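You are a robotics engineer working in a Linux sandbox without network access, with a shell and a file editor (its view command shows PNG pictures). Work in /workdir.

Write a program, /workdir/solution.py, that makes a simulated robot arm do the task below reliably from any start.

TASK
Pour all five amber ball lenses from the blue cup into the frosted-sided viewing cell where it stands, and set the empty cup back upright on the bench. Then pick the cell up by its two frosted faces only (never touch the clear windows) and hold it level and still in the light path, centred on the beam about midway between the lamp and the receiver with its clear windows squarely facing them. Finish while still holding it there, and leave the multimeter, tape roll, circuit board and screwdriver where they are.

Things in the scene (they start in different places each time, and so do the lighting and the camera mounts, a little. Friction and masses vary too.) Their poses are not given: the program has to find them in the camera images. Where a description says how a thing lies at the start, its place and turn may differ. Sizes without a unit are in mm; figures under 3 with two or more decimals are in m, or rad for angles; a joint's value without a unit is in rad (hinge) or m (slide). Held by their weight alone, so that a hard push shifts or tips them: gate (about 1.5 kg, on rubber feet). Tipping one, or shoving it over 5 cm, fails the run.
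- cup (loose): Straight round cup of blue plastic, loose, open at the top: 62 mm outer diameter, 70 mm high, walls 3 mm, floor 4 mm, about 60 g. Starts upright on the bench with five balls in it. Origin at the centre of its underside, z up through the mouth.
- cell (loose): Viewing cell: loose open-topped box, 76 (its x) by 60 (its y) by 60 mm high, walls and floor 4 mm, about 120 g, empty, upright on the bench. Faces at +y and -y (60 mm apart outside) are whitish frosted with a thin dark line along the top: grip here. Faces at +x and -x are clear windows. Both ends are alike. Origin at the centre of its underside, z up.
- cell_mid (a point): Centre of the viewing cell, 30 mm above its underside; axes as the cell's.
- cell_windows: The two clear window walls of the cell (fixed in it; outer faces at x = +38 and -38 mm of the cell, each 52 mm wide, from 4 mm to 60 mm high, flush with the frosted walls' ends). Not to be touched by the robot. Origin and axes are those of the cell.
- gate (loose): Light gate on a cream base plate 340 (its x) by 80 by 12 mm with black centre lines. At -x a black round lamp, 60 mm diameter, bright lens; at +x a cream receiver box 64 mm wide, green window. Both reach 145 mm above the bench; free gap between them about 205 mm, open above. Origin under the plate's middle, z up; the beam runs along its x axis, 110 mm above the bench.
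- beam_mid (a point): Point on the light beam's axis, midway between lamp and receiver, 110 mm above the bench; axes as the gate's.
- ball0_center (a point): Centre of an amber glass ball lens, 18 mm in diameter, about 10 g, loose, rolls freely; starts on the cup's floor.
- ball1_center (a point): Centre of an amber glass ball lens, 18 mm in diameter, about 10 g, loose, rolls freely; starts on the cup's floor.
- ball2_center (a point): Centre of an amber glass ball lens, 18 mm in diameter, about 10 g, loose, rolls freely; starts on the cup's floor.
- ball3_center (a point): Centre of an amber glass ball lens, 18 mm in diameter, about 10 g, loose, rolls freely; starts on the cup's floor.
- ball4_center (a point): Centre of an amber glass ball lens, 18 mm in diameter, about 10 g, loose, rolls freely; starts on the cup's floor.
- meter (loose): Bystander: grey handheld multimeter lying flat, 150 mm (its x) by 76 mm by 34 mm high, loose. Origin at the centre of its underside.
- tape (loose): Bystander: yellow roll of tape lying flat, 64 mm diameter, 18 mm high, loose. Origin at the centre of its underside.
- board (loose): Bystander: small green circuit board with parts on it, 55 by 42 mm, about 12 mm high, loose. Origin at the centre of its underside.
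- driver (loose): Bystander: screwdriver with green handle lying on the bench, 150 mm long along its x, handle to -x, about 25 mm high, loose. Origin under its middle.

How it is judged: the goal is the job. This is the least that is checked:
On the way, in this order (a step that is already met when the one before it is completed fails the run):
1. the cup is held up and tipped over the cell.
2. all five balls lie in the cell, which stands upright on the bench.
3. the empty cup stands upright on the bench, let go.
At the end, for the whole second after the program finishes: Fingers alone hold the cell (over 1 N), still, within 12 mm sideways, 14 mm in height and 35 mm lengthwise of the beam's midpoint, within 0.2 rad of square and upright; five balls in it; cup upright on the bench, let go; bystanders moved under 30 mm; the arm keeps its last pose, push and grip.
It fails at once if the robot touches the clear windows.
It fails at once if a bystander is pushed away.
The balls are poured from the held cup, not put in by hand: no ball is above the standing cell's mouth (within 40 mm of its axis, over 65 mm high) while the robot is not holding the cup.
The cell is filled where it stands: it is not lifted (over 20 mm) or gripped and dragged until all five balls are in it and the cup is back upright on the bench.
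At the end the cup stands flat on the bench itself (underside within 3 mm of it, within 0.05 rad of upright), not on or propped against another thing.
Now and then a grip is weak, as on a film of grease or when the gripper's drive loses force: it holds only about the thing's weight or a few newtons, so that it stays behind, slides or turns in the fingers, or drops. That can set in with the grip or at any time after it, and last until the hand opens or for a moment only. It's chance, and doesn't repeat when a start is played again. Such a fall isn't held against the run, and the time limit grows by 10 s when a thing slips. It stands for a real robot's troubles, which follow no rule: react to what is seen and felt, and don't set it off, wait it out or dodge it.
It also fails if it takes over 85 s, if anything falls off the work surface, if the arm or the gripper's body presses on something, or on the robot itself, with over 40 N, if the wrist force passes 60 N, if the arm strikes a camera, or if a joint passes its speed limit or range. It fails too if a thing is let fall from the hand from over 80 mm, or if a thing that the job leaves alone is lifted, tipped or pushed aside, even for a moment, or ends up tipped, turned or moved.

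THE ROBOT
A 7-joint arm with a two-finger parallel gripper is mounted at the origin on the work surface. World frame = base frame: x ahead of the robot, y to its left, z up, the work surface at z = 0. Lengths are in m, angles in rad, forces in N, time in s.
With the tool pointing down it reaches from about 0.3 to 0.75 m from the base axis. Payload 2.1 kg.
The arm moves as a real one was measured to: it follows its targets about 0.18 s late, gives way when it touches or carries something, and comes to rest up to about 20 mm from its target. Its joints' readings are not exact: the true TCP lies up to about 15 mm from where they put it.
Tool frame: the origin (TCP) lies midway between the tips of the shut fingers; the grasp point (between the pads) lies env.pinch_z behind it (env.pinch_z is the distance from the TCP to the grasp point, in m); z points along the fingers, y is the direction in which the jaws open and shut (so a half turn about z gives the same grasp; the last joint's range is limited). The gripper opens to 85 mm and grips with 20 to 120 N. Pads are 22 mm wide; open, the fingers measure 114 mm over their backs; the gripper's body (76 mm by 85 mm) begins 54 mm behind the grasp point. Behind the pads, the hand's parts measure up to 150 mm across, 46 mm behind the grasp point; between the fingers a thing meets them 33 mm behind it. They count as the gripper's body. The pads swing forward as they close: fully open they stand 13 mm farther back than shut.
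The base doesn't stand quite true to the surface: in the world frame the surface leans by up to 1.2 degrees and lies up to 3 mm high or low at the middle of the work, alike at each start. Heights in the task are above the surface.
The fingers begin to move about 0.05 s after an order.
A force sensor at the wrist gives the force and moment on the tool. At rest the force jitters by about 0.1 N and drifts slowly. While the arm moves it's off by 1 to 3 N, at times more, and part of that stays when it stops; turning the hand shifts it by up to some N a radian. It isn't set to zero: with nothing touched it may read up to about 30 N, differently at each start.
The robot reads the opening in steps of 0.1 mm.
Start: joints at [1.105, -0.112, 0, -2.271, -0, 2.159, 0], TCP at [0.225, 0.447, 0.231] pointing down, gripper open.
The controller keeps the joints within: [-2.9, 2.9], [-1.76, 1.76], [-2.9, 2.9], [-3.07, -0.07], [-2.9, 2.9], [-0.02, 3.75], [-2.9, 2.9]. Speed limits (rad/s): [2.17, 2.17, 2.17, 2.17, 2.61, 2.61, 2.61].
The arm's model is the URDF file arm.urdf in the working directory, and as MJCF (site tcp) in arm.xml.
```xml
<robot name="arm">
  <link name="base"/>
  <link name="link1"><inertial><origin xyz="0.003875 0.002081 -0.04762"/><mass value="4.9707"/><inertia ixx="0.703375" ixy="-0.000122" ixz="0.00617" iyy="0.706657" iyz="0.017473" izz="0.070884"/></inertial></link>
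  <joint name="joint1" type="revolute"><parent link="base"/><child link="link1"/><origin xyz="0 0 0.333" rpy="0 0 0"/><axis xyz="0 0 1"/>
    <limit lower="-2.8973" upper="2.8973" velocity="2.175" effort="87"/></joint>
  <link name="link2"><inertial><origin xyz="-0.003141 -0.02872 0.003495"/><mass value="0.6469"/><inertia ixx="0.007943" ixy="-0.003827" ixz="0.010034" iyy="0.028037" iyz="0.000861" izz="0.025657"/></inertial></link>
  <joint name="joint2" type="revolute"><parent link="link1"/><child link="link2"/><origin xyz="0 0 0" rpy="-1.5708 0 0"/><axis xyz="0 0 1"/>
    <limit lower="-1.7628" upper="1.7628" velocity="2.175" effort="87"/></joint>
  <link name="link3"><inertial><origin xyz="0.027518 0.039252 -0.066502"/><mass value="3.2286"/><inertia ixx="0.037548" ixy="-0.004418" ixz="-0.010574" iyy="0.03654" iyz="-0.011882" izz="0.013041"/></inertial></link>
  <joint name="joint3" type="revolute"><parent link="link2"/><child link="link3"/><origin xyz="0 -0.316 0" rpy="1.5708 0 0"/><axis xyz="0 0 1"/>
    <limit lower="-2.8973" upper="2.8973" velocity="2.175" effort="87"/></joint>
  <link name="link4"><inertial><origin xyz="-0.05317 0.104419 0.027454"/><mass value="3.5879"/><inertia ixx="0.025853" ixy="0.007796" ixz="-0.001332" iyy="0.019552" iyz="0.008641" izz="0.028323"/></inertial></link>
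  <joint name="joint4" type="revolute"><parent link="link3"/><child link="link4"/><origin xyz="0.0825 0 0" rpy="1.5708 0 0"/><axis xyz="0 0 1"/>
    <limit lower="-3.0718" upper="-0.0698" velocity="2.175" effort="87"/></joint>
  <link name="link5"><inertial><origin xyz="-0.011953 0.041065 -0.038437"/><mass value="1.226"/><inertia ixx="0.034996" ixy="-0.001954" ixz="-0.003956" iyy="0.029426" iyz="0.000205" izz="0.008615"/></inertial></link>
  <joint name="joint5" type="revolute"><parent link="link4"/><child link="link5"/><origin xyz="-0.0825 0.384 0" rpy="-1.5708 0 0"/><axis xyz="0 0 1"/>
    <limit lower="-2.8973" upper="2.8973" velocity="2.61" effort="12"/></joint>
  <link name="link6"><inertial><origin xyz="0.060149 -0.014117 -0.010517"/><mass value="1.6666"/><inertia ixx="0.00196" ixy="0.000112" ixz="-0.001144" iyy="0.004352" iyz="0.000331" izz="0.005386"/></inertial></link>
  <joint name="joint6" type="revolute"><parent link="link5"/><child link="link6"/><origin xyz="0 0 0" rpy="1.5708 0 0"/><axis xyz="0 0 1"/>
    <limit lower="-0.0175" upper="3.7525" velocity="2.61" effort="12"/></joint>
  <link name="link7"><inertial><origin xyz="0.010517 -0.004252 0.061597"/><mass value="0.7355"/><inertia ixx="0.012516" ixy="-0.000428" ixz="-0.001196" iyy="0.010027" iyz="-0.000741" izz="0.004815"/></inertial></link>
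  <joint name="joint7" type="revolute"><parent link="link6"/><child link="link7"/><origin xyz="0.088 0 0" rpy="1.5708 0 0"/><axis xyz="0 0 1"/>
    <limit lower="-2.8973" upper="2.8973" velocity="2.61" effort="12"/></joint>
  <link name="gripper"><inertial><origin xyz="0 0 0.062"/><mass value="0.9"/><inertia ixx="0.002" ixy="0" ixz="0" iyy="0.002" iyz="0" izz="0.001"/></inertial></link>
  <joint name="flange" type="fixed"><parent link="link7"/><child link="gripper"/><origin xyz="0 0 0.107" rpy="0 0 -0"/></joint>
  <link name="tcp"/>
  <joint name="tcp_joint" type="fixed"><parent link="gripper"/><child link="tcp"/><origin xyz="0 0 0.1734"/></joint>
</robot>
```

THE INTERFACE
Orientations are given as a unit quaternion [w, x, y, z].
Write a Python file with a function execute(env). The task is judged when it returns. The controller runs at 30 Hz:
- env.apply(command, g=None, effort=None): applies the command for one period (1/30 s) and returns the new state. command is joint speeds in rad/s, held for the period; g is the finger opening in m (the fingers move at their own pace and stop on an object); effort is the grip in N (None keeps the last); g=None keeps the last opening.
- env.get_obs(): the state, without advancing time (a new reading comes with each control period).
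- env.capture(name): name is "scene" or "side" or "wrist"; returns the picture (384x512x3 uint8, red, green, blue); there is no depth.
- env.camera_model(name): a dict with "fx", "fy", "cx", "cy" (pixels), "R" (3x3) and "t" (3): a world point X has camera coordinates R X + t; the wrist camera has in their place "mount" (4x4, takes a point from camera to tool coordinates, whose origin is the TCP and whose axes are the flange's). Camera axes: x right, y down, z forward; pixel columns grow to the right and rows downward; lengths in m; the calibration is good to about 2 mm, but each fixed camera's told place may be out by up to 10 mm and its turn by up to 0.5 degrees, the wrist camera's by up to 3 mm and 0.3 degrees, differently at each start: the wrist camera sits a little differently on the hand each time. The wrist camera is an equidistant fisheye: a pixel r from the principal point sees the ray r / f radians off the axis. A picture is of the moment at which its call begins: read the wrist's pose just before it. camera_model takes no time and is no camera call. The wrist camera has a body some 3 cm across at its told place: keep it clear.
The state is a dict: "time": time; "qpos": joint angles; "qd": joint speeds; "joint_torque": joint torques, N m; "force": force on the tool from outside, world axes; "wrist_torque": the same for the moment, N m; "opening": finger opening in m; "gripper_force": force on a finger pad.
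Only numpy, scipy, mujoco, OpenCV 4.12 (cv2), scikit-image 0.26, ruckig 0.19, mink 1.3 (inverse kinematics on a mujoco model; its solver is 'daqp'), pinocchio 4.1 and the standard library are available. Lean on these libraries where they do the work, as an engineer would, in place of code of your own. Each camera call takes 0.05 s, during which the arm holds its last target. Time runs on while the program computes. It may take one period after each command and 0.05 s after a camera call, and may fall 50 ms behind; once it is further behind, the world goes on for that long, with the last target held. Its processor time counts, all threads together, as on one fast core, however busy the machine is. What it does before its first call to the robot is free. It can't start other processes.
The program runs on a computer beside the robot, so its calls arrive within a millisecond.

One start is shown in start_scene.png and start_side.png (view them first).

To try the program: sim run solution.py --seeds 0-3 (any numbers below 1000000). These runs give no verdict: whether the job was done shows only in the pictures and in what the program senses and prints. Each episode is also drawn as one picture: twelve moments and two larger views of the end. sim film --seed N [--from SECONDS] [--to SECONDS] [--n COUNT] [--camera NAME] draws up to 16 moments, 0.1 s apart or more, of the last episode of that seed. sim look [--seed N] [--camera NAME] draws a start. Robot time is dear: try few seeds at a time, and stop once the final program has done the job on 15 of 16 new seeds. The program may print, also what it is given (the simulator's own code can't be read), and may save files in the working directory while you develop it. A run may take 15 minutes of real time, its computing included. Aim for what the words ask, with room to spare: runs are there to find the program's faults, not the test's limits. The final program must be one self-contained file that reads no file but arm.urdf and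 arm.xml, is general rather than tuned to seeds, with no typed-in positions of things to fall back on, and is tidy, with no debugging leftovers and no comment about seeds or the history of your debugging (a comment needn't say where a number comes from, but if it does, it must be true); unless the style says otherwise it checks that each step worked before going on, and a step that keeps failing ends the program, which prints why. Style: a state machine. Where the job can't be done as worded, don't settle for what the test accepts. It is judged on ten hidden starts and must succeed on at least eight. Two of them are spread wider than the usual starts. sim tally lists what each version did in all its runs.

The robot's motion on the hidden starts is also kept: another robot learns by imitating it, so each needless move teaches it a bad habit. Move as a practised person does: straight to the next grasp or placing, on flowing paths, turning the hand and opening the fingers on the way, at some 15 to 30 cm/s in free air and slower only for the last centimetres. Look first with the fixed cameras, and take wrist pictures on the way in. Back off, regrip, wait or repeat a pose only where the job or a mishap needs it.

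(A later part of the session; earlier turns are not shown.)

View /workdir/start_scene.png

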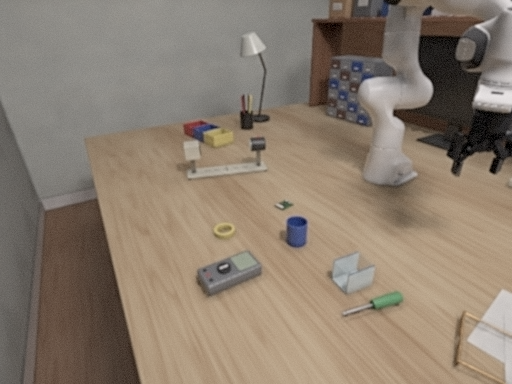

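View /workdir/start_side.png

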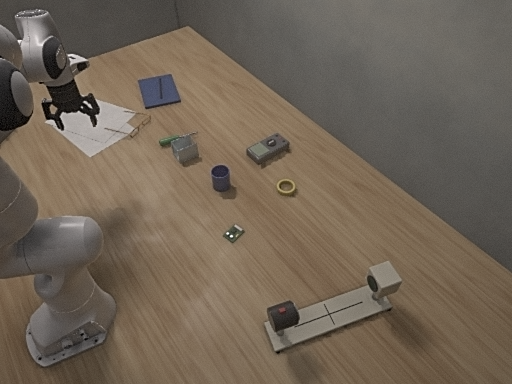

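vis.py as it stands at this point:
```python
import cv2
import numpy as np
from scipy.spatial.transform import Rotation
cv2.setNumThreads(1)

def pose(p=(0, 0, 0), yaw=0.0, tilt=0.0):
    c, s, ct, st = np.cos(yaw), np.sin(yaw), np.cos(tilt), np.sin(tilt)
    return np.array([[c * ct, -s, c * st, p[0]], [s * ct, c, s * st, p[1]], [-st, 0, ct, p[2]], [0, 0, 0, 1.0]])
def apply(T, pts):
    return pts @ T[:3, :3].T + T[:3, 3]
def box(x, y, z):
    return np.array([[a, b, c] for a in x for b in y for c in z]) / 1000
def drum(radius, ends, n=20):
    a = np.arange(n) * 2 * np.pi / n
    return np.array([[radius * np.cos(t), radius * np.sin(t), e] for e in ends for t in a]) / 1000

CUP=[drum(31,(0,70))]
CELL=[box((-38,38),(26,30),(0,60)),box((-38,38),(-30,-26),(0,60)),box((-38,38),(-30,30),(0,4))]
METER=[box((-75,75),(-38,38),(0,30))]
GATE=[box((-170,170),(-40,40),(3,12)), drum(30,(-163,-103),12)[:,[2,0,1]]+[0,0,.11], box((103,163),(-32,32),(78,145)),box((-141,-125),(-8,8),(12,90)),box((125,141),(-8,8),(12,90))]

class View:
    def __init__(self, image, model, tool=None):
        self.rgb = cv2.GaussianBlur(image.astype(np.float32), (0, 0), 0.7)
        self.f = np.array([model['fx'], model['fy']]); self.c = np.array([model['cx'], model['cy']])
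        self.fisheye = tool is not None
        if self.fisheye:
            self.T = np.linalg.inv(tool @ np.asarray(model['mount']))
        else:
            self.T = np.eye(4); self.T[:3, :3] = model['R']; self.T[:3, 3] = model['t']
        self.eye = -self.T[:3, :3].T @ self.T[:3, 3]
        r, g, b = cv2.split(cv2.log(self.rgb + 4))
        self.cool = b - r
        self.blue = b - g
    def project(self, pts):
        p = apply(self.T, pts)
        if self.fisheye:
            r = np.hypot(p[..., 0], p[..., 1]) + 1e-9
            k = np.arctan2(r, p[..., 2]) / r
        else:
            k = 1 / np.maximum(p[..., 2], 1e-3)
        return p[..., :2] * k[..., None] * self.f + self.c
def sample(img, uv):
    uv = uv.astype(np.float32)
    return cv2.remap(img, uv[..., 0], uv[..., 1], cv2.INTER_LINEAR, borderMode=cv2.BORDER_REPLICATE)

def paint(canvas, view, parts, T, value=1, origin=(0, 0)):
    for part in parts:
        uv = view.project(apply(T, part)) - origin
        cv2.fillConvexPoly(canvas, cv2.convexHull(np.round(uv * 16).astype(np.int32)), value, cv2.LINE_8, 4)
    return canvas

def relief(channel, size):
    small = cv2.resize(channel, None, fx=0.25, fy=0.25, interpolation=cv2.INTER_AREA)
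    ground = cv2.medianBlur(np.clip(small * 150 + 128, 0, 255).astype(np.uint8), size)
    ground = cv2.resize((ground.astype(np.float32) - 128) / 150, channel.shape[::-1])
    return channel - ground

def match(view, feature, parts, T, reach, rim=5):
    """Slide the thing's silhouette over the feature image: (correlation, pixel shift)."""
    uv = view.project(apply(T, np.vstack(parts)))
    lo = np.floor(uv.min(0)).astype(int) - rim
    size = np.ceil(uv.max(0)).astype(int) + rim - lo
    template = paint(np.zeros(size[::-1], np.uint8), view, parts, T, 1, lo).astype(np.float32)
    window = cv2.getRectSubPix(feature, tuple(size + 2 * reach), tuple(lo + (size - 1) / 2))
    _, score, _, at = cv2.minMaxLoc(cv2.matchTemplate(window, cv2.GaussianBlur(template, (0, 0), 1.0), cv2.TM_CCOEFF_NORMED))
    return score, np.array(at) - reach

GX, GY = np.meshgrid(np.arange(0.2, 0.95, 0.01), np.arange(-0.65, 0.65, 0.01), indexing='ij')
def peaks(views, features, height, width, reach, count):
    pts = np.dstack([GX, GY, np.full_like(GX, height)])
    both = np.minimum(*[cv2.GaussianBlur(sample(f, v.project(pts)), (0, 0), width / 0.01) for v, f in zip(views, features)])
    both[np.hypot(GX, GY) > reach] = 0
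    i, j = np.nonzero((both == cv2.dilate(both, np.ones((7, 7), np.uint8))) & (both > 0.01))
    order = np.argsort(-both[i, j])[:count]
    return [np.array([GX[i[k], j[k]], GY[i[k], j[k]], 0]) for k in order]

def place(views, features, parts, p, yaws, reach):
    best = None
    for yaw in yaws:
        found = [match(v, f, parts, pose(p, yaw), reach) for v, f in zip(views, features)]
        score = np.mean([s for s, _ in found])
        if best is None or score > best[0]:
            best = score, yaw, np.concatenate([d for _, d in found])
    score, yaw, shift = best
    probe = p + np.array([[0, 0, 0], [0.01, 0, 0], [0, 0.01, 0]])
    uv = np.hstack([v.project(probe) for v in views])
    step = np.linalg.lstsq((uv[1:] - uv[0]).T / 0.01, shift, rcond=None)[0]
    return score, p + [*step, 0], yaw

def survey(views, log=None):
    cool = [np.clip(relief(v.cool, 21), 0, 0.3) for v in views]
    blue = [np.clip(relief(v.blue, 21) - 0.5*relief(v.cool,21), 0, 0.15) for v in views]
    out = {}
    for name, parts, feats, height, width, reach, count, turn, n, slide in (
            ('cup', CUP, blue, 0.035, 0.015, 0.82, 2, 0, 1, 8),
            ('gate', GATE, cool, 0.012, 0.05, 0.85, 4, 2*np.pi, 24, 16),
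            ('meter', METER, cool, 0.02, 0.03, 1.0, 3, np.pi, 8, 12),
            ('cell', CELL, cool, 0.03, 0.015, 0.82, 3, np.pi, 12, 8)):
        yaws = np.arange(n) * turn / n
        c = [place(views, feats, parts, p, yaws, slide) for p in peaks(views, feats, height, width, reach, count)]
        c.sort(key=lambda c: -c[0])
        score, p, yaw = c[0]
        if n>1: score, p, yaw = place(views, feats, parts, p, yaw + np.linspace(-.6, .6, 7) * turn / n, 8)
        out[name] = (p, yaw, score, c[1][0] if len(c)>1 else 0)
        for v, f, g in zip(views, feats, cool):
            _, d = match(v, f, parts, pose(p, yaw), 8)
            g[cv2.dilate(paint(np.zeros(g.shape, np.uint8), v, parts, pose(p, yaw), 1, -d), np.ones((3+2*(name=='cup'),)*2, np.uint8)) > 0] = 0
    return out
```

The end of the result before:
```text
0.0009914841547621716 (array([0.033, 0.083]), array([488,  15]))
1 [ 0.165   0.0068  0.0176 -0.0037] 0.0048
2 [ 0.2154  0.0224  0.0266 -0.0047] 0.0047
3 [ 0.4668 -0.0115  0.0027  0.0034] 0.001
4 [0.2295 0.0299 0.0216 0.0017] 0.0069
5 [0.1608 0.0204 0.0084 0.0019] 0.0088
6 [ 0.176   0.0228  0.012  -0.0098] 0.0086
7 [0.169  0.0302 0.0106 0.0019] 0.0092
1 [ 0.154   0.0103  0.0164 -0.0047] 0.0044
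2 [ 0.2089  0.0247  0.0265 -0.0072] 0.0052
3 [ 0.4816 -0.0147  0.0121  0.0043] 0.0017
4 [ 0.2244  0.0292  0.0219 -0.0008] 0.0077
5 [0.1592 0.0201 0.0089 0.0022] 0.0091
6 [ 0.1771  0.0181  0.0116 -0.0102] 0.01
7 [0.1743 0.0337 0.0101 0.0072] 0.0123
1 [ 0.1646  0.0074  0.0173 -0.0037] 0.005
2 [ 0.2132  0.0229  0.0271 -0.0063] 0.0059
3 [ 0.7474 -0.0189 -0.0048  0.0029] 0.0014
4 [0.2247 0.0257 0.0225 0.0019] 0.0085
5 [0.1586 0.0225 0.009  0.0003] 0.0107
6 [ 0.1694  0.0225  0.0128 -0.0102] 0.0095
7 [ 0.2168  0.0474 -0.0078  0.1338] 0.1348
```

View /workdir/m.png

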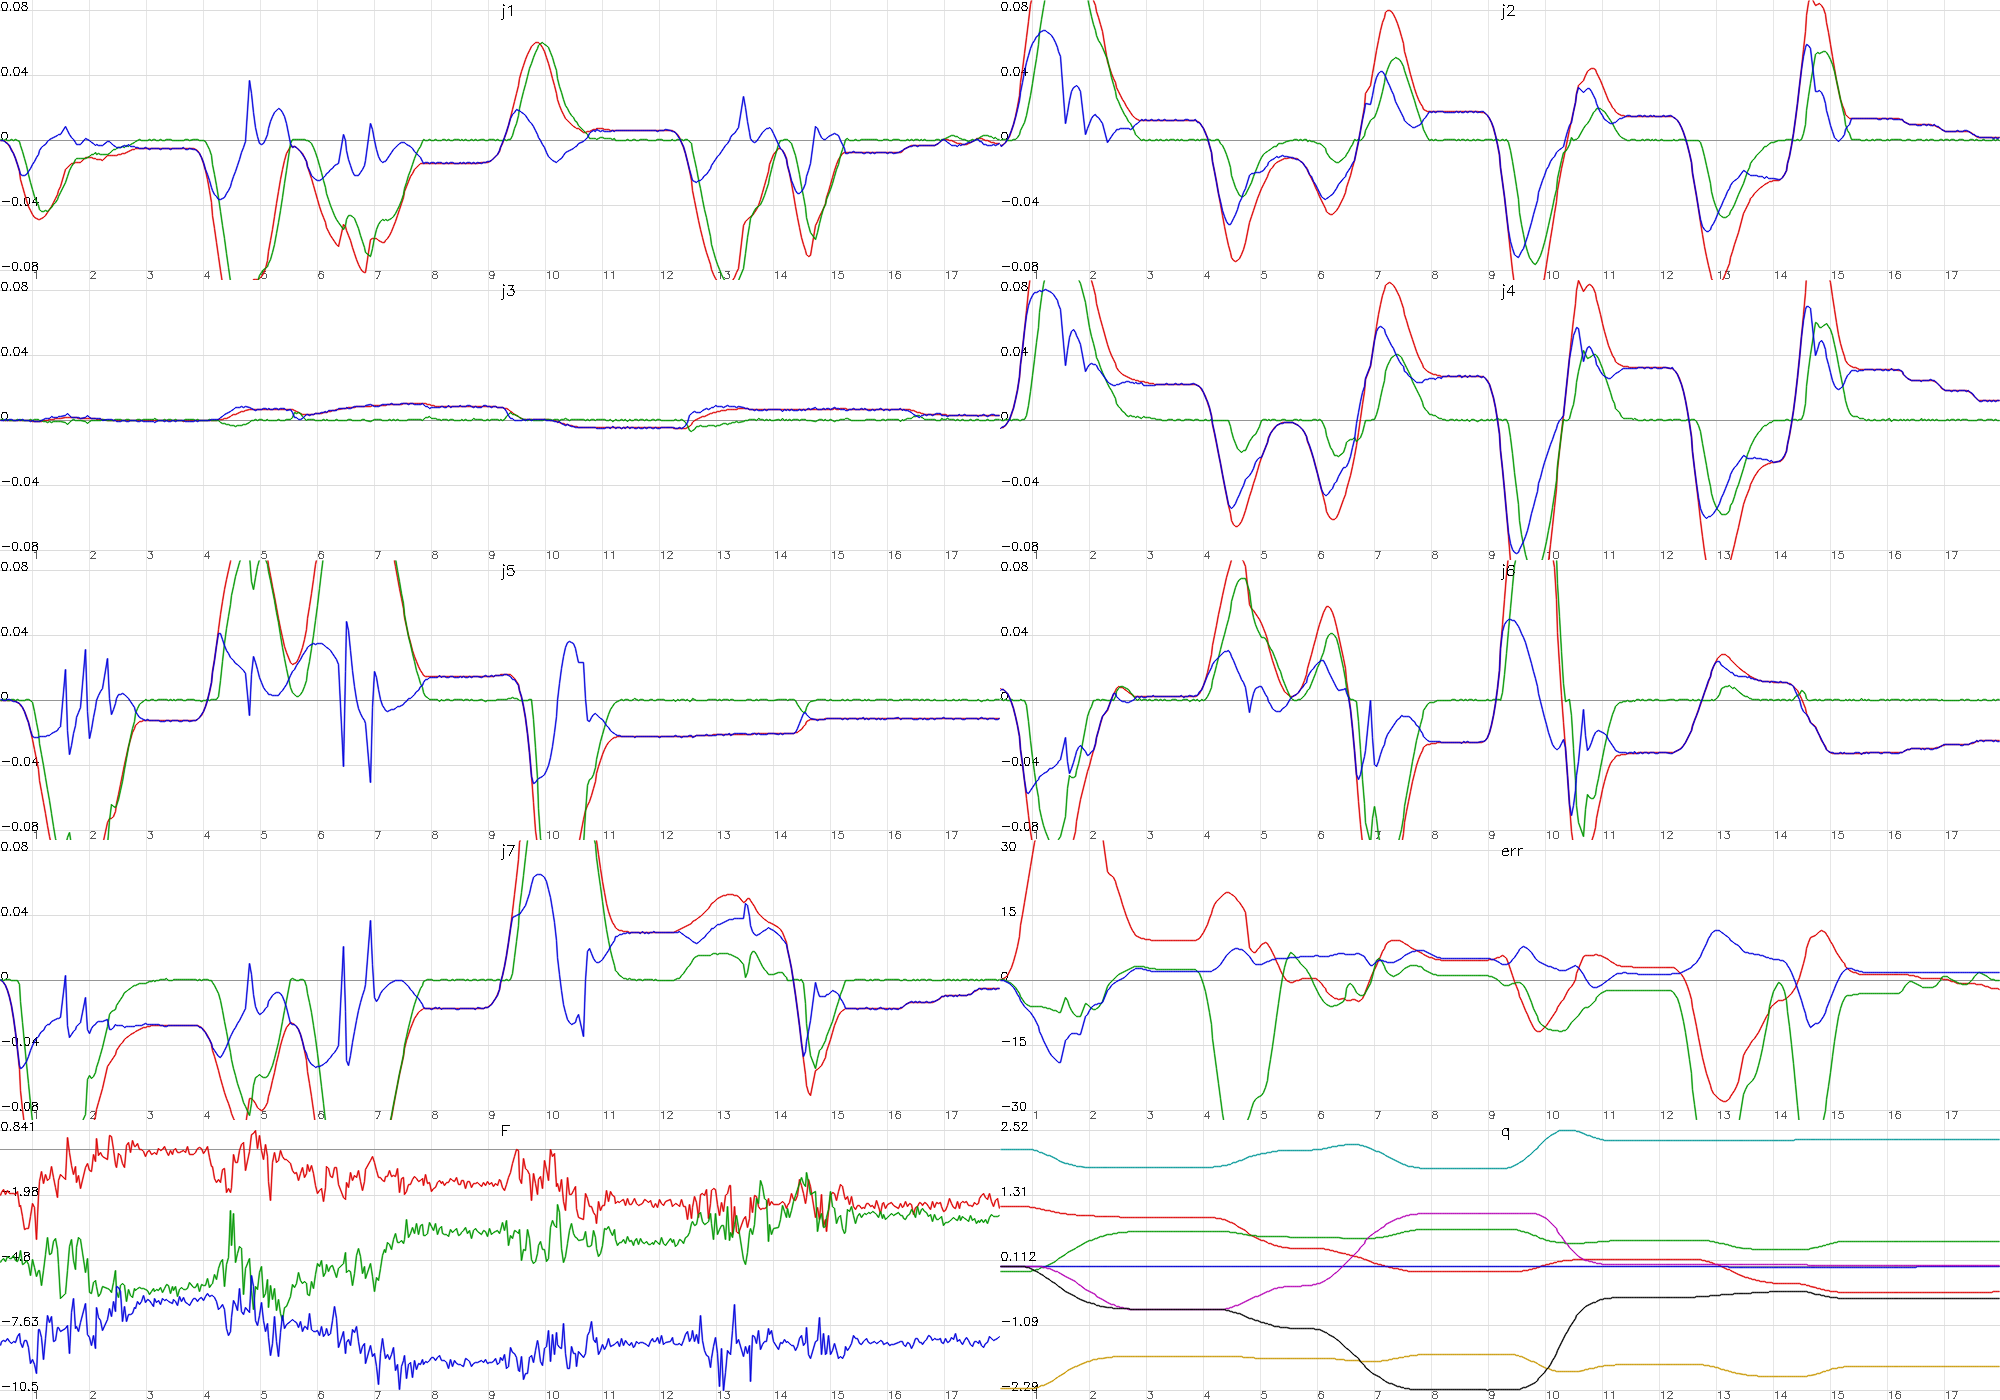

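```bash
cd /workdir; cat > fit.py <<'E'
import pickle,glob,mujoco,numpy as np
from scipy.optimize import least_squares
np.set_printoptions(precision=3,suppress=True,linewidth=150)
P=[pickle.load(open(f,'rb')) for f in sorted(glob.glob('data/p_*'))][:2]
m=mujoco.MjModel.from_xml_path('arm.xml');m.opt.gravity[:]=0;m.opt.timestep=1/240;m.opt.integrator=3
d=mujoco.MjData(m);J=np.zeros((6,7))
def sim(x,p):
    Kq,Dq,fr=np.exp(x[:7]),np.exp(x[7:14]),np.exp(x[14:21]);kx=np.repeat(np.exp(x[21:23]),3);dx=np.repeat(np.exp(x[23:25]),3);tau=np.exp(x[25])
    m.dof_frictionloss[:]=fr;m.dof_damping[:]=Dq;m.dof_solimp[:,:2]=.999;m.dof_solref[:,0]=.01
    L=p['log'];mujoco.mj_resetData(m,d);d.qpos[:]=L[0]['qpos'];f=prev=L[0]['ref'].copy();out=[];t=L[0]['time']-1/30
    for l in L:
        n=round((l['time']-t)*240);t=l['time']
        for k in range(n):
            tg=prev+(l['ref']-prev)*max(0,(k+1-(n-8))/8);f=f+(tg-f)*(1-np.exp(-1/240/tau))
            mujoco.mj_step1(m,d);mujoco.mj_jacSite(m,d,J[:3],J[3:],0);e=f-d.qpos
            d.qfrc_applied[:]=Kq*e+J.T@(kx*(J@e)-dx*(J@d.qvel))+d.qfrc_bias;mujoco.mj_step2(m,d)
        prev=l['ref'];out.append(d.qpos-l['qpos'])
    return np.array(out)
x0=np.log([40,30,50,25,35,25,10,4,6,5,5,3,2,1,1,1,1,1,.7,.5,.4,400,15,37,2,.03])
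print(sim(x0,P[0]).std(0))
r=least_squares(lambda x:np.r_[np.concatenate([sim(x,p).ravel() for p in P]),.004*(x-x0)],x0,diff_step=None,x_scale=1,max_nfev=14,jac=lambda x:(lambda F:(lambda f0:np.array([(F(x+.02*e)-f0)/.02 for e in np.eye(len(x))]).T)(F(x)))(lambda x:np.r_[np.concatenate([sim(x,p).ravel() for p in P]),.004*(x-x0)]))
print(np.exp(r.x));print([sim(r.x,p).std(0)*1000 for p in P]);np.save('data/dyn.npy',np.exp(r.x))
E
time python fit.py
```

```text
[0.007 0.005 0.003 0.008 0.02  0.009 0.022]
[ 84.683  44.713  21.766  17.607  69.547  35.984   4.602   8.542   7.236   4.935   3.564   5.355   2.41    0.338   0.792   0.535   0.665   1.265
   1.606   0.715   0.345 334.57   12.025  29.249   1.597   0.085]
[array([2.584, 2.804, 2.165, 2.723, 3.166, 3.962, 4.412]), array([2.869, 3.725, 2.206, 2.527, 3.808, 4.914, 5.571])]

real	0m47.454s
user	0m50.588s
sys	0m0.103s
```

```bash
cd /workdir; cat >> vis.py <<'E'

def hand_parts(opening):
    w = opening * 500
    back = 57 - np.sqrt(57 ** 2 - (w - 5) ** 2)
    parts = [box((-20, 20), (-45, 45), (-130, -86))]
    for s in (-1, 1):
        parts += [box((-12, 12), (s * w, s * (w + 12)), (-back - 45, -back)),
                  box((-14, 14), (s * w, s * (w + 36)), (-back - 75, -back - 40)),
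                  np.vstack([box((-20, 20), (s * (w - 2), s * (w + 12)), (-back - 52,)), box((-20, 20), (s * 3, s * 70), (-105,))])]
    return parts

def outline(view, parts, T, spacing):
    """Points on the thing's silhouette (in its own frame) and the edge directions there."""
    eye = apply(np.linalg.inv(T), view.eye)
    ahead = np.vstack(parts).mean(0) - eye
    ahead /= np.linalg.norm(ahead)
    right = np.cross(view.T[1, :3] @ T[:3, :3], ahead)
    right /= np.linalg.norm(right)
    axes = np.array([right, np.cross(ahead, right)]).T
    flat = lambda p: (p - eye) @ axes / np.maximum((p - eye) @ ahead, 1e-3)[:, None]
    rings = [part[cv2.convexHull(flat(part).astype(np.float32), returnPoints=False).ravel()] for part in parts]
    points, along = [], []
    for ring in rings:
        step = np.roll(ring, -1, 0) - ring
        length = np.linalg.norm(step, axis=1)
        start = np.cumsum(length) - length
        s = np.arange(spacing / 2, length.sum(), spacing)
        k = np.searchsorted(start, s) - 1
        d = step[k] / length[k, None]
        p = ring[k] + d * (s - start[k])[:, None]
        free = np.ones(len(p), bool)
        for other in rings:
            if other is not ring:
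                a = flat(other)
                e = np.roll(a, -1, 0) - a
                n = e[:, ::-1] * [1, -1] / np.linalg.norm(e, axis=1)[:, None]
                free &= (flat(p) @ n.T - (a * n).sum(1)).max(1) > 0.004
        points.append(p[free]); along.append(d[free])
    return np.vstack(points), np.vstack(along)

def normals(view, T, points, along):
    uv = view.project(apply(T, points))
    t = view.project(apply(T, points + 1e-3 * along)) - uv
    return uv, t[:, ::-1] * [1, -1] / (np.linalg.norm(t, axis=1)[:, None] + 1e-9)

def summit(score, k):
    i = np.arange(len(k)); k = np.clip(k, 1, score.shape[1] - 2)
    a, b, c = score[i, k - 1], score[i, k], score[i, k + 1]
    return k + np.clip(0.5 * (c - a) / np.maximum(2 * b - a - c, 1e-6), -0.5, 0.5)

def seek(view, feature, uv, normal, reach, hidden):
    """Along each normal, the offset of the colour edge (or of the dark line, if feature is None), and whether it is there."""
    s = np.arange(-reach - 4, reach + 5)
    grid = uv[:, None] + s[:, None] * normal[:, None]
    rgb = sample(view.rgb, grid)
    covered = cv2.remap(hidden, *cv2.split(grid.astype(np.float32)), cv2.INTER_NEAREST, borderValue=1) > 0
    blocked = cv2.dilate(covered.astype(np.uint8), np.ones((1, 7), np.uint8))[:, 4:-4] > 0
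    i = np.arange(len(uv))
    if feature is None:
        g = np.log(rgb.mean(2) + 4)
        score = np.minimum(g[:, :-8], g[:, 8:]) - g[:, 4:-4]
        score[blocked] = 0
        k = score.argmax(1)
        return summit(-cv2.blur(g, (3, 1)), k + 4) - reach - 4, (score[i, k] > 0.25) & ~blocked[:, reach], ~blocked[:, reach]
    f = sample(feature, grid)
    step = (f[:, 1:-7] + f[:, 2:-6] - f[:, 6:-2] - f[:, 7:-1]) / 2
    step[blocked] = 0
    k = (step * (1 - 0.4 * np.abs(s[4:-4]) / reach)).argmax(1)
    slope = np.zeros(f.shape, np.float32)
    slope[:, 1:-1] = np.linalg.norm(rgb[:, 2:] - rgb[:, :-2], axis=2)
    near = np.abs(np.arange(len(s)) - (k + 4)[:, None]) <= 2
    return summit(slope, (slope * near).argmax(1)) - reach - 4, (step[i, k] > 0.06) & ~blocked[:, reach], ~blocked[:, reach]

def refine(view, parts, feature, T, spread, hidden, reaches, marks=None, spacing=0.004, dbg=None):
    centre = np.vstack(parts).mean(0)
    x = np.zeros(6)
    def moved(x):
        D = np.eye(4); D[:3, :3] = cv2.Rodrigues(x[3:])[0]; D[:3, 3] = x[:3] + centre - D[:3, :3] @ centre
        return T @ D
    for reach in reaches:
        now = moved(x)
        sets = [(*outline(view, parts, now, spacing), feature)] + ([(*marks, None)] if marks else [])
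        rows = []
        for p, along, f in sets:
            uv, n = normals(view, now, p, along)
            offset, found, visible = seek(view, f, uv, n, reach, hidden)
            rows.append((p[found], n[found], (uv + offset[:, None] * n)[found], visible))
        p, n, seen, visible = (np.concatenate(r) for r in zip(*rows))
        if len(p) < 15:
            return T, 0.0, 0
        miss = lambda x: ((view.project(apply(moved(x), p)) - seen) * n).sum(1)
        r = miss(x)
        J = np.array([miss(x + 1e-5 * e) - r for e in np.eye(6)]).T / 1e-5
        d = np.zeros(6)
        for scale in np.geomspace(reach / 2, max(0.7, reach / 10), 6):
            w = 0.25 / (1 + ((r + J @ d) / scale) ** 2) ** 2
            d = -np.linalg.solve(J.T @ (J * w[:, None]) + np.diag(spread ** -2.0), J.T @ (w * r) + x / spread ** 2)
        x = x + d
    good = np.abs(miss(x)) < 1.5
    if dbg is not None: dbg.append((seen, good, view.project(apply(moved(x), p))))
    return moved(x), good.sum() / visible.sum(), good.sum()

_l = np.arange(-0.072, 0.073, 0.004); _c = np.array([-24,-21,-18,-15,-12,-9,9,12,15,18,21,24])/1000
MARKS = (np.array([[a, 0, .012] for a in _l if abs(a)>.006] + [[0, a, .012] for a in _c]), np.array([[1., 0, 0] for a in _l if abs(a)>.006] + [[0, 1., 0] for a in _c]))
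E
cat > t6.py <<'E'
from vis import *
import pickle,glob,time
np.set_printoptions(precision=1,suppress=True)
P=[pickle.load(open(f,'rb')) for f in sorted(glob.glob('data/p_*'))]
out=[]
for p in P:
    est={k:pose(v[0],(v[1]+np.pi/2)%np.pi-np.pi/2) for k,v in p['S'].items()};first=set()
    for i,(tool,op,im,t) in enumerate(p['pics']):
        name='cup' if i<4 else 'cell' if i<11 else 'gate'
        t0=time.time()
        v=View(im,p['m'],tool);hid=paint(np.zeros(im.shape[:2],'u1'),v,hand_parts(op),tool)
        parts={'cup':CUP,'cell':CELL,'gate':GATE[:1]}[name];T=est[name];dbg=[]
        if name=='gate': paint(hid,v,GATE[1:],T)
        T,qual,n=refine(v,parts,v.blue if name=='cup' else v.cool,T,np.array([.015,.015,.015,.015,.015,.1]),hid,(30,12,5,3),MARKS if name=='gate' else None,dbg=dbg)
        if qual>.4: est[name]=T
        print(i,name,1000*T[:3,3],np.degrees(Rotation.from_matrix(T[:3,:3]).as_euler('xyz')),'%.2f %d  %.0f ms'%(qual,n,1000*(time.time()-t0)), 1000*p['S'][name][0])
        o=im[...,::-1].copy();o[cv2.Canny(hid*255,1,1)>0]=(0,255,255)
        if dbg:
            for s,g,u in zip(*dbg[0]): cv2.circle(o,tuple(np.round(s).astype(int)),1,(0,255,0) if g else (0,0,255),-1)
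        out.append(o)
    out.append(o*0)
for k in range(3): cv2.imwrite('w%d.png'%k,np.vstack([np.hstack(out[16*k+4*r:16*k+4*r+4]) for r in range(4)]))
E
python t6.py
```

View /workdir/w1.png

```text
0 cup [553.6 331.5   2.1] [ 0.2 -0.   0.5] 0.81 67  9 ms [534.3 338.9   0. ]
1 cup [552.6 333.4   0.7] [ 0.4 -0.1  1.1] 0.73 61  6 ms [534.3 338.9   0. ]
2 cup [550.7 332.3  -2. ] [ 0.5 -0.2  2.4] 0.67 53  6 ms [534.3 338.9   0. ]
3 cup [550.8 330.   -7.2] [ 0.5 -0.4  2.7] 0.47 39  4 ms [534.3 338.9   0. ]
4 cell [663.8  79.3   5.4] [-0.2 -0.4 33.5] 0.89 63  7 ms [648.7  83.9   0. ]
5 cell [666.5  76.4   3.7] [-0.3 -0.5 32.5] 0.72 71  5 ms [648.7  83.9   0. ]
6 cell [665.2  75.9   8.1] [-0.2 -0.9 32.8] 0.72 85  6 ms [648.7  83.9   0. ]
7 cell [663.3  72.5   6.8] [-0.2 -0.9 32.6] 0.66 58  6 ms [648.7  83.9   0. ]
8 cell [659.8  70.8   3.9] [-0.2 -0.4 31.7] 0.84 59  5 ms [648.7  83.9   0. ]
9 cell [666.4  72.5   9. ] [-0.4 -0.6 32.8] 0.89 101  6 ms [648.7  83.9   0. ]
10 cell [666.9  72.4   8.1] [-0.6 -0.8 32.8] 0.94 101  6 ms [648.7  83.9   0. ]
11 gate [ 579.3 -336.8  -12.1] [ 0.1 -0.5  3.6] 0.93 177  7 ms [ 566.4 -312.8    0. ]
12 gate [ 573.8 -331.2   -8.2] [ 0.1 -0.7  3.8] 0.91 154  7 ms [ 566.4 -312.8    0. ]
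13 gate [ 575.1 -328.5   -4.8] [ 0.2 -0.9  4.1] 0.93 162  7 ms [ 566.4 -312.8    0. ]
14 gate [ 579.4 -325.2   -1.1] [ 0.3 -1.   4. ] 1.00 161  6 ms [ 566.4 -312.8    0. ]
0 cup [514.6  94.5   1.9] [ 0.2 -0.3  0.1] 0.94 78  6 ms [499. 104.   0.]
1 cup [515.8  96.4   1.2] [ 0.5 -0.6  1. ] 0.89 74  5 ms [499. 104.   0.]
2 cup [515.   98.2   0.2] [ 0.7 -0.8  1.5] 0.75 62  4 ms [499. 104.   0.]
3 cup [515.8  97.7  -5.5] [ 0.8 -1.   1.7] 0.52 43  5 ms [499. 104.   0.]
4 cell [642.3 252.6   8.3] [ 0.1 -0.  34.7] 0.76 37  5 ms [624.1 252.3   0. ]
5 cell [641.5 252.1  10. ] [-0.1 -0.4 33.3] 0.78 76  5 ms [624.1 252.3   0. ]
6 cell [641.1 250.4  10.5] [ 0.1 -0.7 33.9] 0.75 88  6 ms [624.1 252.3   0. ]
7 cell [640.5 246.1   9.7] [-0.1 -0.8 33.9] 0.88 88  6 ms [624.1 252.3   0. ]
8 cell [638.3 243.    5.6] [-0.4 -0.4 33.8] 0.85 57  5 ms [624.1 252.3   0. ]
9 cell [641.6 245.8  11. ] [-0.1 -0.6 34.8] 0.92 99  5 ms [624.1 252.3   0. ]
10 cell [641.7 245.5  10.8] [-0.1 -1.  34.4] 0.97 110  6 ms [624.1 252.3   0. ]
11 gate [ 537.1 -325.9    7.7] [  0.2  -0.3 -13.1] 0.79 83  7 ms [ 532.2 -309.4    0. ]
12 gate [ 535.7 -333.9   -5.9] [  0.3  -0.6 -11.1] 0.90 150  7 ms [ 532.2 -309.4    0. ]
13 gate [ 537.4 -331.6   -2.4] [  0.4  -0.9 -10.8] 0.93 160  7 ms [ 532.2 -309.4    0. ]
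14 gate [ 541.2 -329.9    1.6] [  0.5  -1.1 -10.7] 1.00 157  6 ms [ 532.2 -309.4    0. ]
0 cup [502.7 280.7   0.6] [ 0.2 -0.1 -0.3] 0.95 79  6 ms [486.6 272.9   0. ]
1 cup [502.5 283.2  -1.1] [ 0.3 -0.   0.5] 0.78 65  5 ms [486.6 272.9   0. ]
2 cup [502.2 283.3  -4.9] [ 0.4 -0.1  0.2] 0.68 50  4 ms [486.6 272.9   0. ]
3 cup [501.2 278.9 -14.6] [ 0.4 -0.1  0.2] 0.45 37  5 ms [486.6 272.9   0. ]
4 cell [648.6 -21.8   0.4] [ 0.2 -0.2 -9.3] 0.89 72  5 ms [635.9 -35.3   0. ]
5 cell [649.4 -20.1   6.7] [ 0.4 -0.4 -8.8] 0.84 98  6 ms [635.9 -35.3   0. ]
6 cell [648.2 -21.5   7. ] [ 0.4 -0.8 -8.7] 0.82 97  6 ms [635.9 -35.3   0. ]
7 cell [645.7 -25.2   7.6] [ 0.3 -0.7 -8.8] 0.88 84  5 ms [635.9 -35.3   0. ]
8 cell [642.  -28.1   4.1] [-0.3 -0.1 -8.4] 1.00 73  6 ms [635.9 -35.3   0. ]
9 cell [648.  -25.9   7.1] [-0.  -0.2 -8.2] 0.77 71  6 ms [635.9 -35.3   0. ]
10 cell [647.4 -27.3   7.9] [ 0.1 -0.4 -7.9] 0.80 69  5 ms [635.9 -35.3   0. ]
11 gate [ 454.  -258.6   -8.9] [-0.2 -0.2  7.9] 0.95 161  6 ms [ 443.1 -255.6    0. ]
12 gate [ 458.8 -256.9   -6.2] [-0.2 -0.1  7.9] 1.00 168  6 ms [ 443.1 -255.6    0. ]
13 gate [ 458.4 -255.6   -2.5] [-0.1 -0.2  8.1] 0.98 162  7 ms [ 443.1 -255.6    0. ]
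14 gate [ 458.4 -253.7   -2. ] [-0.3 -0.1  8.4] 1.00 141  7 ms [ 443.1 -255.6    0. ]
```

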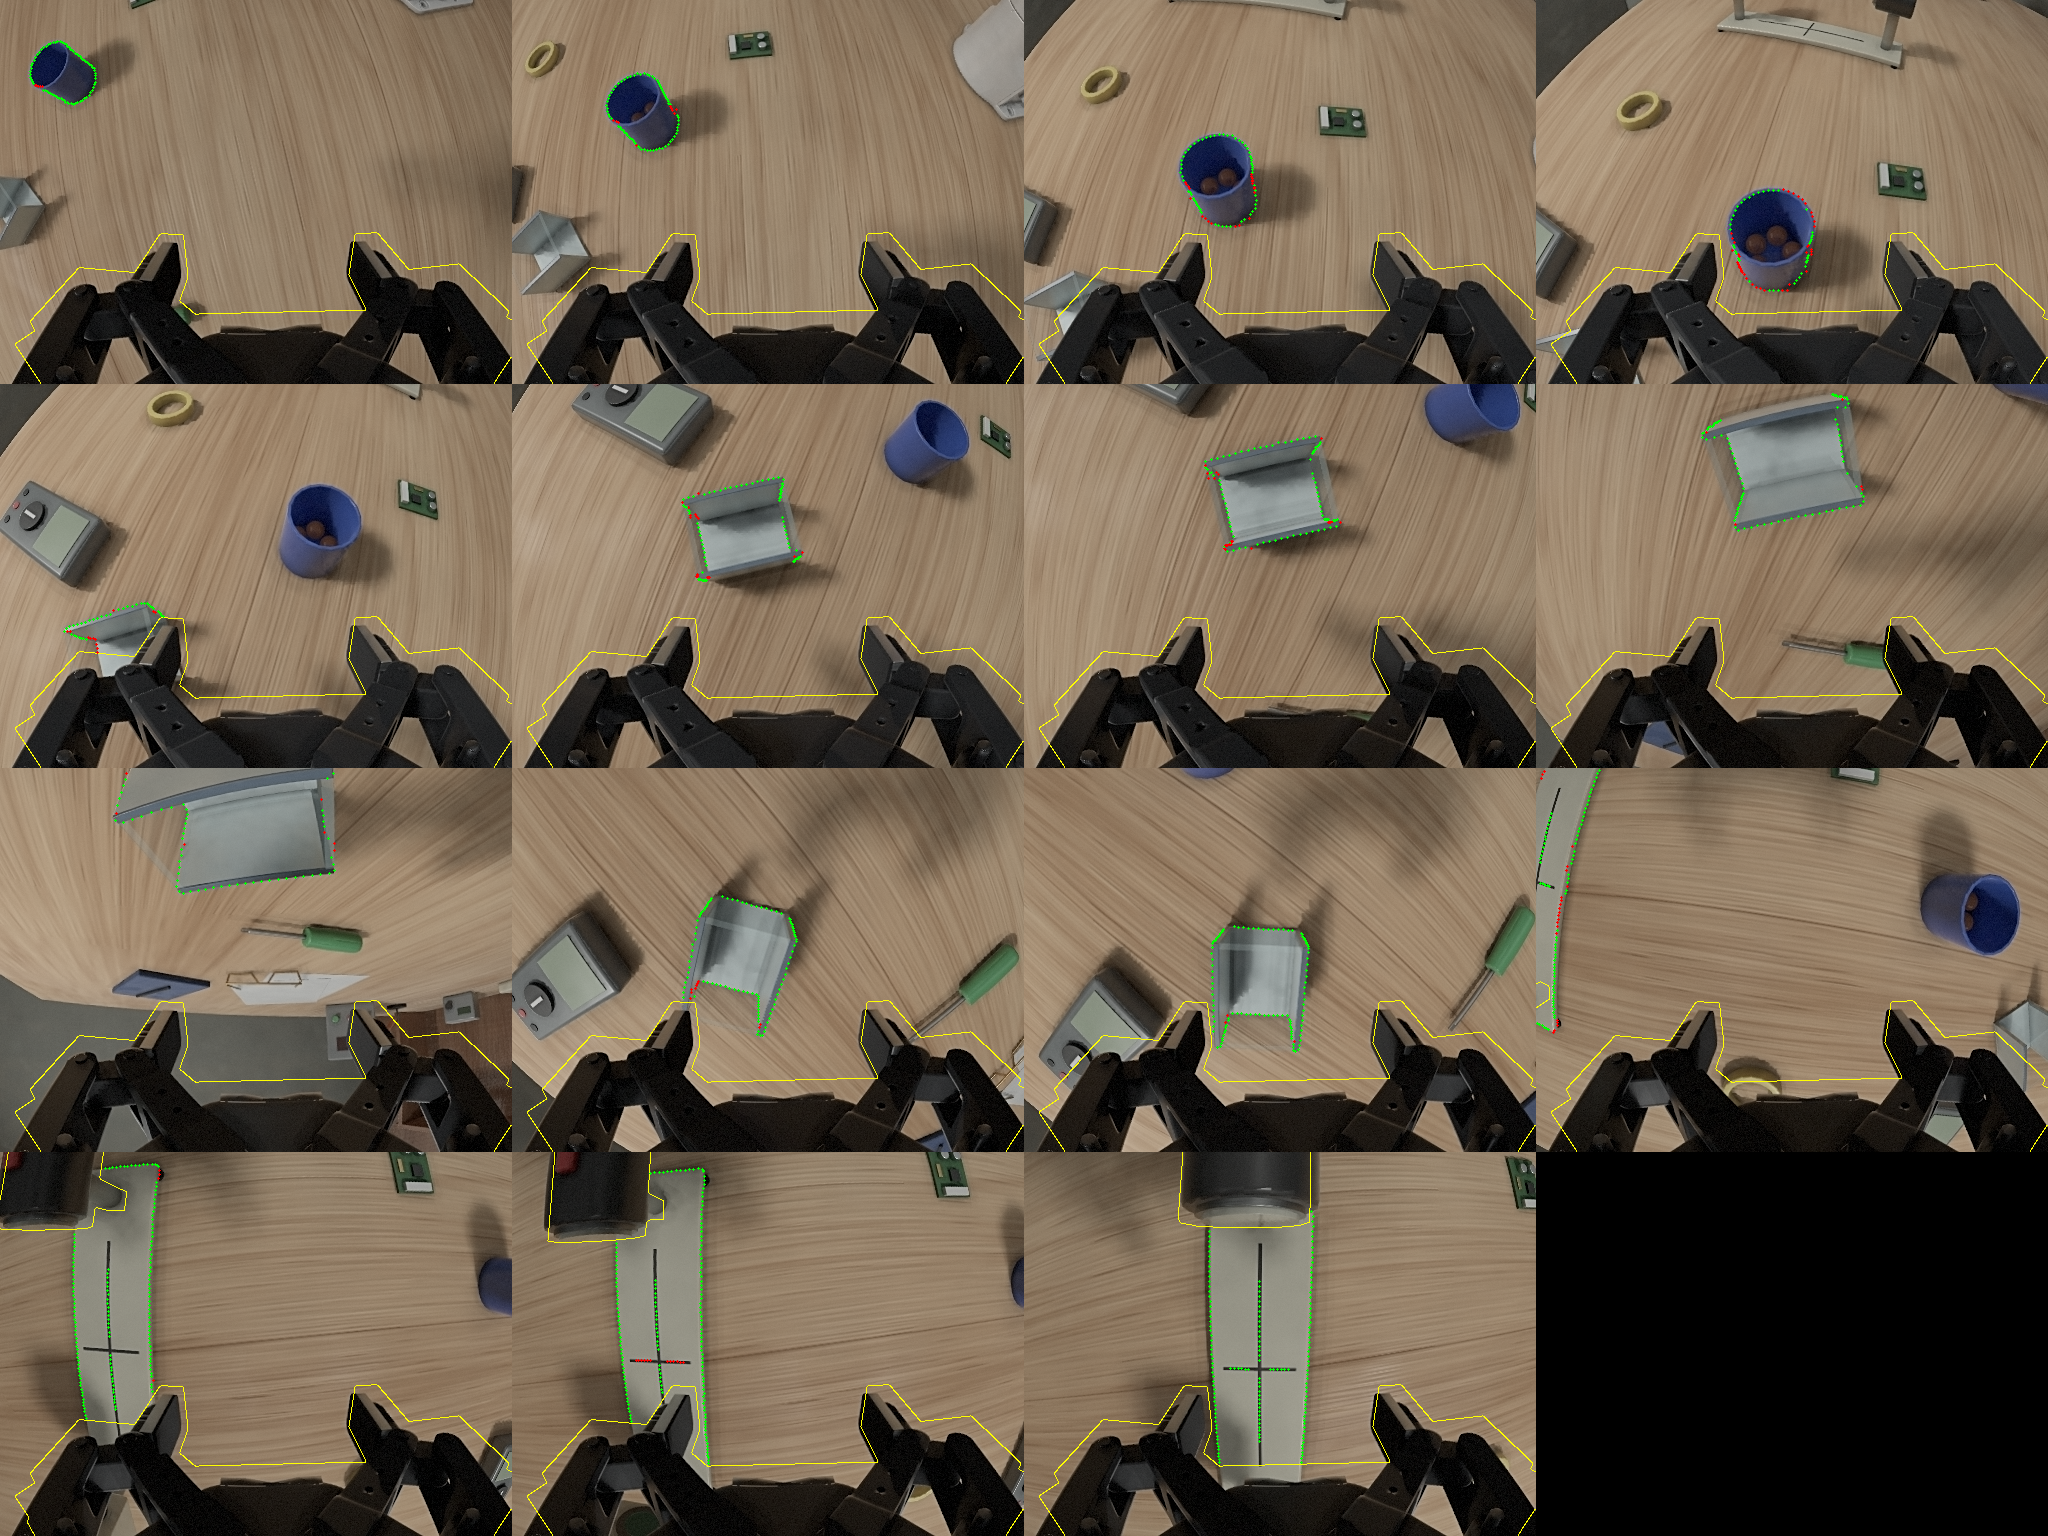

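```bash
cd /workdir; cat > t7.py <<'E'
from vis import *
import pickle,glob
P=[pickle.load(open(f,'rb')) for f in sorted(glob.glob('data/p_*'))]
z=lambda im,x,y:cv2.resize(im[y:y+130,x:x+170,::-1],None,fx=4,fy=4,interpolation=cv2.INTER_CUBIC)
a=[z(P[1]['pics'][3][2],150,170),z(P[1]['pics'][3][2],190,0),z(P[1]['pics'][12][2],50,0),z(P[1]['pics'][14][2],150,150),z(P[2]['pics'][11][2],0,170),z(P[2]['pics'][12][2],40,130)]
cv2.imwrite('m.png',np.vstack([np.hstack(a[:3]),np.hstack(a[3:])]))
E
python t7.py
```

View /workdir/m.png

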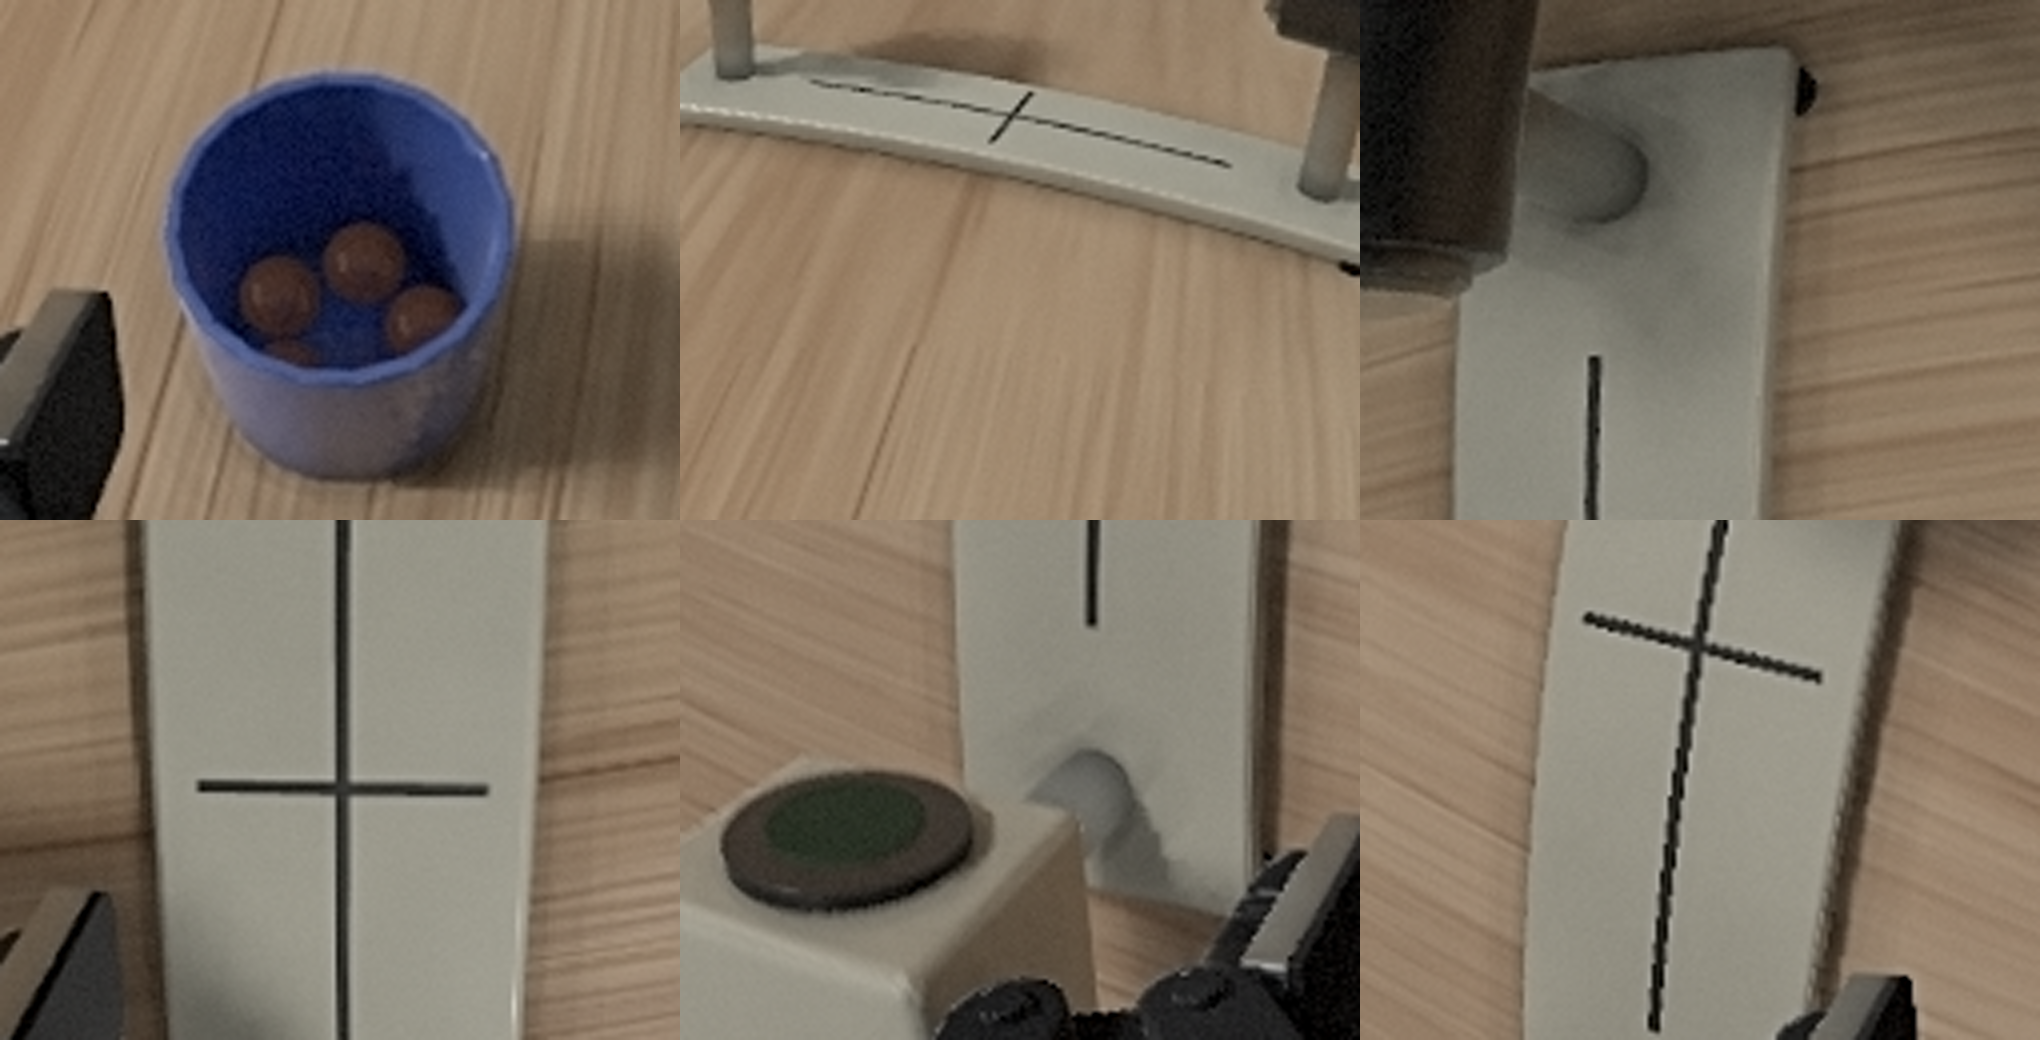

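```bash
cd /workdir; sed -i 's/^GATE=\[box((-170,170),(-40,40),(3,12))/GATE=[np.vstack([box((-170,170),(-40,40),(5,10)),box((-168.3,168.3),(-38.3,38.3),(3,12))])/; s/self.blue = b - g/self.blue = np.minimum(b - g, 0.15)/' vis.py; python t6.py | grep -v cell
```

```text
0 cup [553.5 331.5   2.2] [ 0.2 -0.1  0.4] 0.86 71  9 ms [534.3 338.9   0. ]
1 cup [552.5 333.4   1. ] [ 0.5 -0.2  1.3] 0.81 67  7 ms [534.3 338.9   0. ]
2 cup [550.4 332.9  -0.9] [ 0.5 -0.2  2. ] 0.70 55  6 ms [534.3 338.9   0. ]
3 cup [547.7 335.9   2.8] [ 0.7 -0.5  2.5] 0.63 52  5 ms [534.3 338.9   0. ]
11 gate [ 577.7 -330.6   -3.8] [-0.  -0.4  3.6] 0.93 173  7 ms [ 566.4 -312.8    0. ]
12 gate [ 575.  -328.6   -2.4] [-0.2 -0.7  3.9] 0.91 151  8 ms [ 566.4 -312.8    0. ]
13 gate [ 578.9 -327.    -0.5] [-0.1 -0.9  4.1] 0.93 156  7 ms [ 566.4 -312.8    0. ]
14 gate [ 578.7 -325.2    0.8] [-0.1 -1.   4. ] 1.00 158  7 ms [ 566.4 -312.8    0. ]
0 cup [514.7  94.4   1.8] [ 0.2 -0.3  0.2] 0.95 79  6 ms [499. 104.   0.]
1 cup [515.8  96.3   1.1] [ 0.5 -0.6  1.1] 0.92 76  5 ms [499. 104.   0.]
2 cup [515.1  98.2   0.3] [ 0.7 -0.8  1.3] 0.78 65  5 ms [499. 104.   0.]
3 cup [515.7 100.1   0.5] [ 1.1 -1.3  1.7] 0.78 65  5 ms [499. 104.   0.]
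11 gate [ 537.3 -322.9    9.5] [  0.2  -0.4 -12.9] 0.81 86  6 ms [ 532.2 -309.4    0. ]
12 gate [ 539.4 -330.1    3.2] [  0.7  -0.4 -10.9] 0.98 160  6 ms [ 532.2 -309.4    0. ]
13 gate [ 539.6 -330.     3.6] [  1.   -0.6 -10.9] 1.00 166  6 ms [ 532.2 -309.4    0. ]
14 gate [ 540.4 -329.7    3.7] [  0.9  -0.9 -10.7] 1.00 154  7 ms [ 532.2 -309.4    0. ]
0 cup [502.9 280.7   0.4] [ 0.2 -0.  -1.8] 0.96 80  6 ms [486.6 272.9   0. ]
1 cup [502.  283.1  -0.3] [ 0.3 -0.1 -1.4] 0.89 74  5 ms [486.6 272.9   0. ]
2 cup [498.6 285.8   2. ] [ 0.4 -0.3 -0.8] 0.75 50  6 ms [486.6 272.9   0. ]
3 cup [496.9 286.8   1.1] [ 0.4 -0.5 -1.4] 0.76 63  5 ms [486.6 272.9   0. ]
11 gate [ 453.8 -256.1   -3.3] [-0.2 -0.2  8. ] 0.95 158  8 ms [ 443.1 -255.6    0. ]
12 gate [ 457.4 -255.7   -1.8] [-0.5 -0.3  8. ] 0.99 166  7 ms [ 443.1 -255.6    0. ]
13 gate [ 457.3 -255.3    0.4] [-0.5 -0.3  8.2] 0.98 160  6 ms [ 443.1 -255.6    0. ]
14 gate [ 457.6 -253.8    0.1] [-0.7 -0.1  8.4] 1.00 155  7 ms [ 443.1 -255.6    0. ]
```

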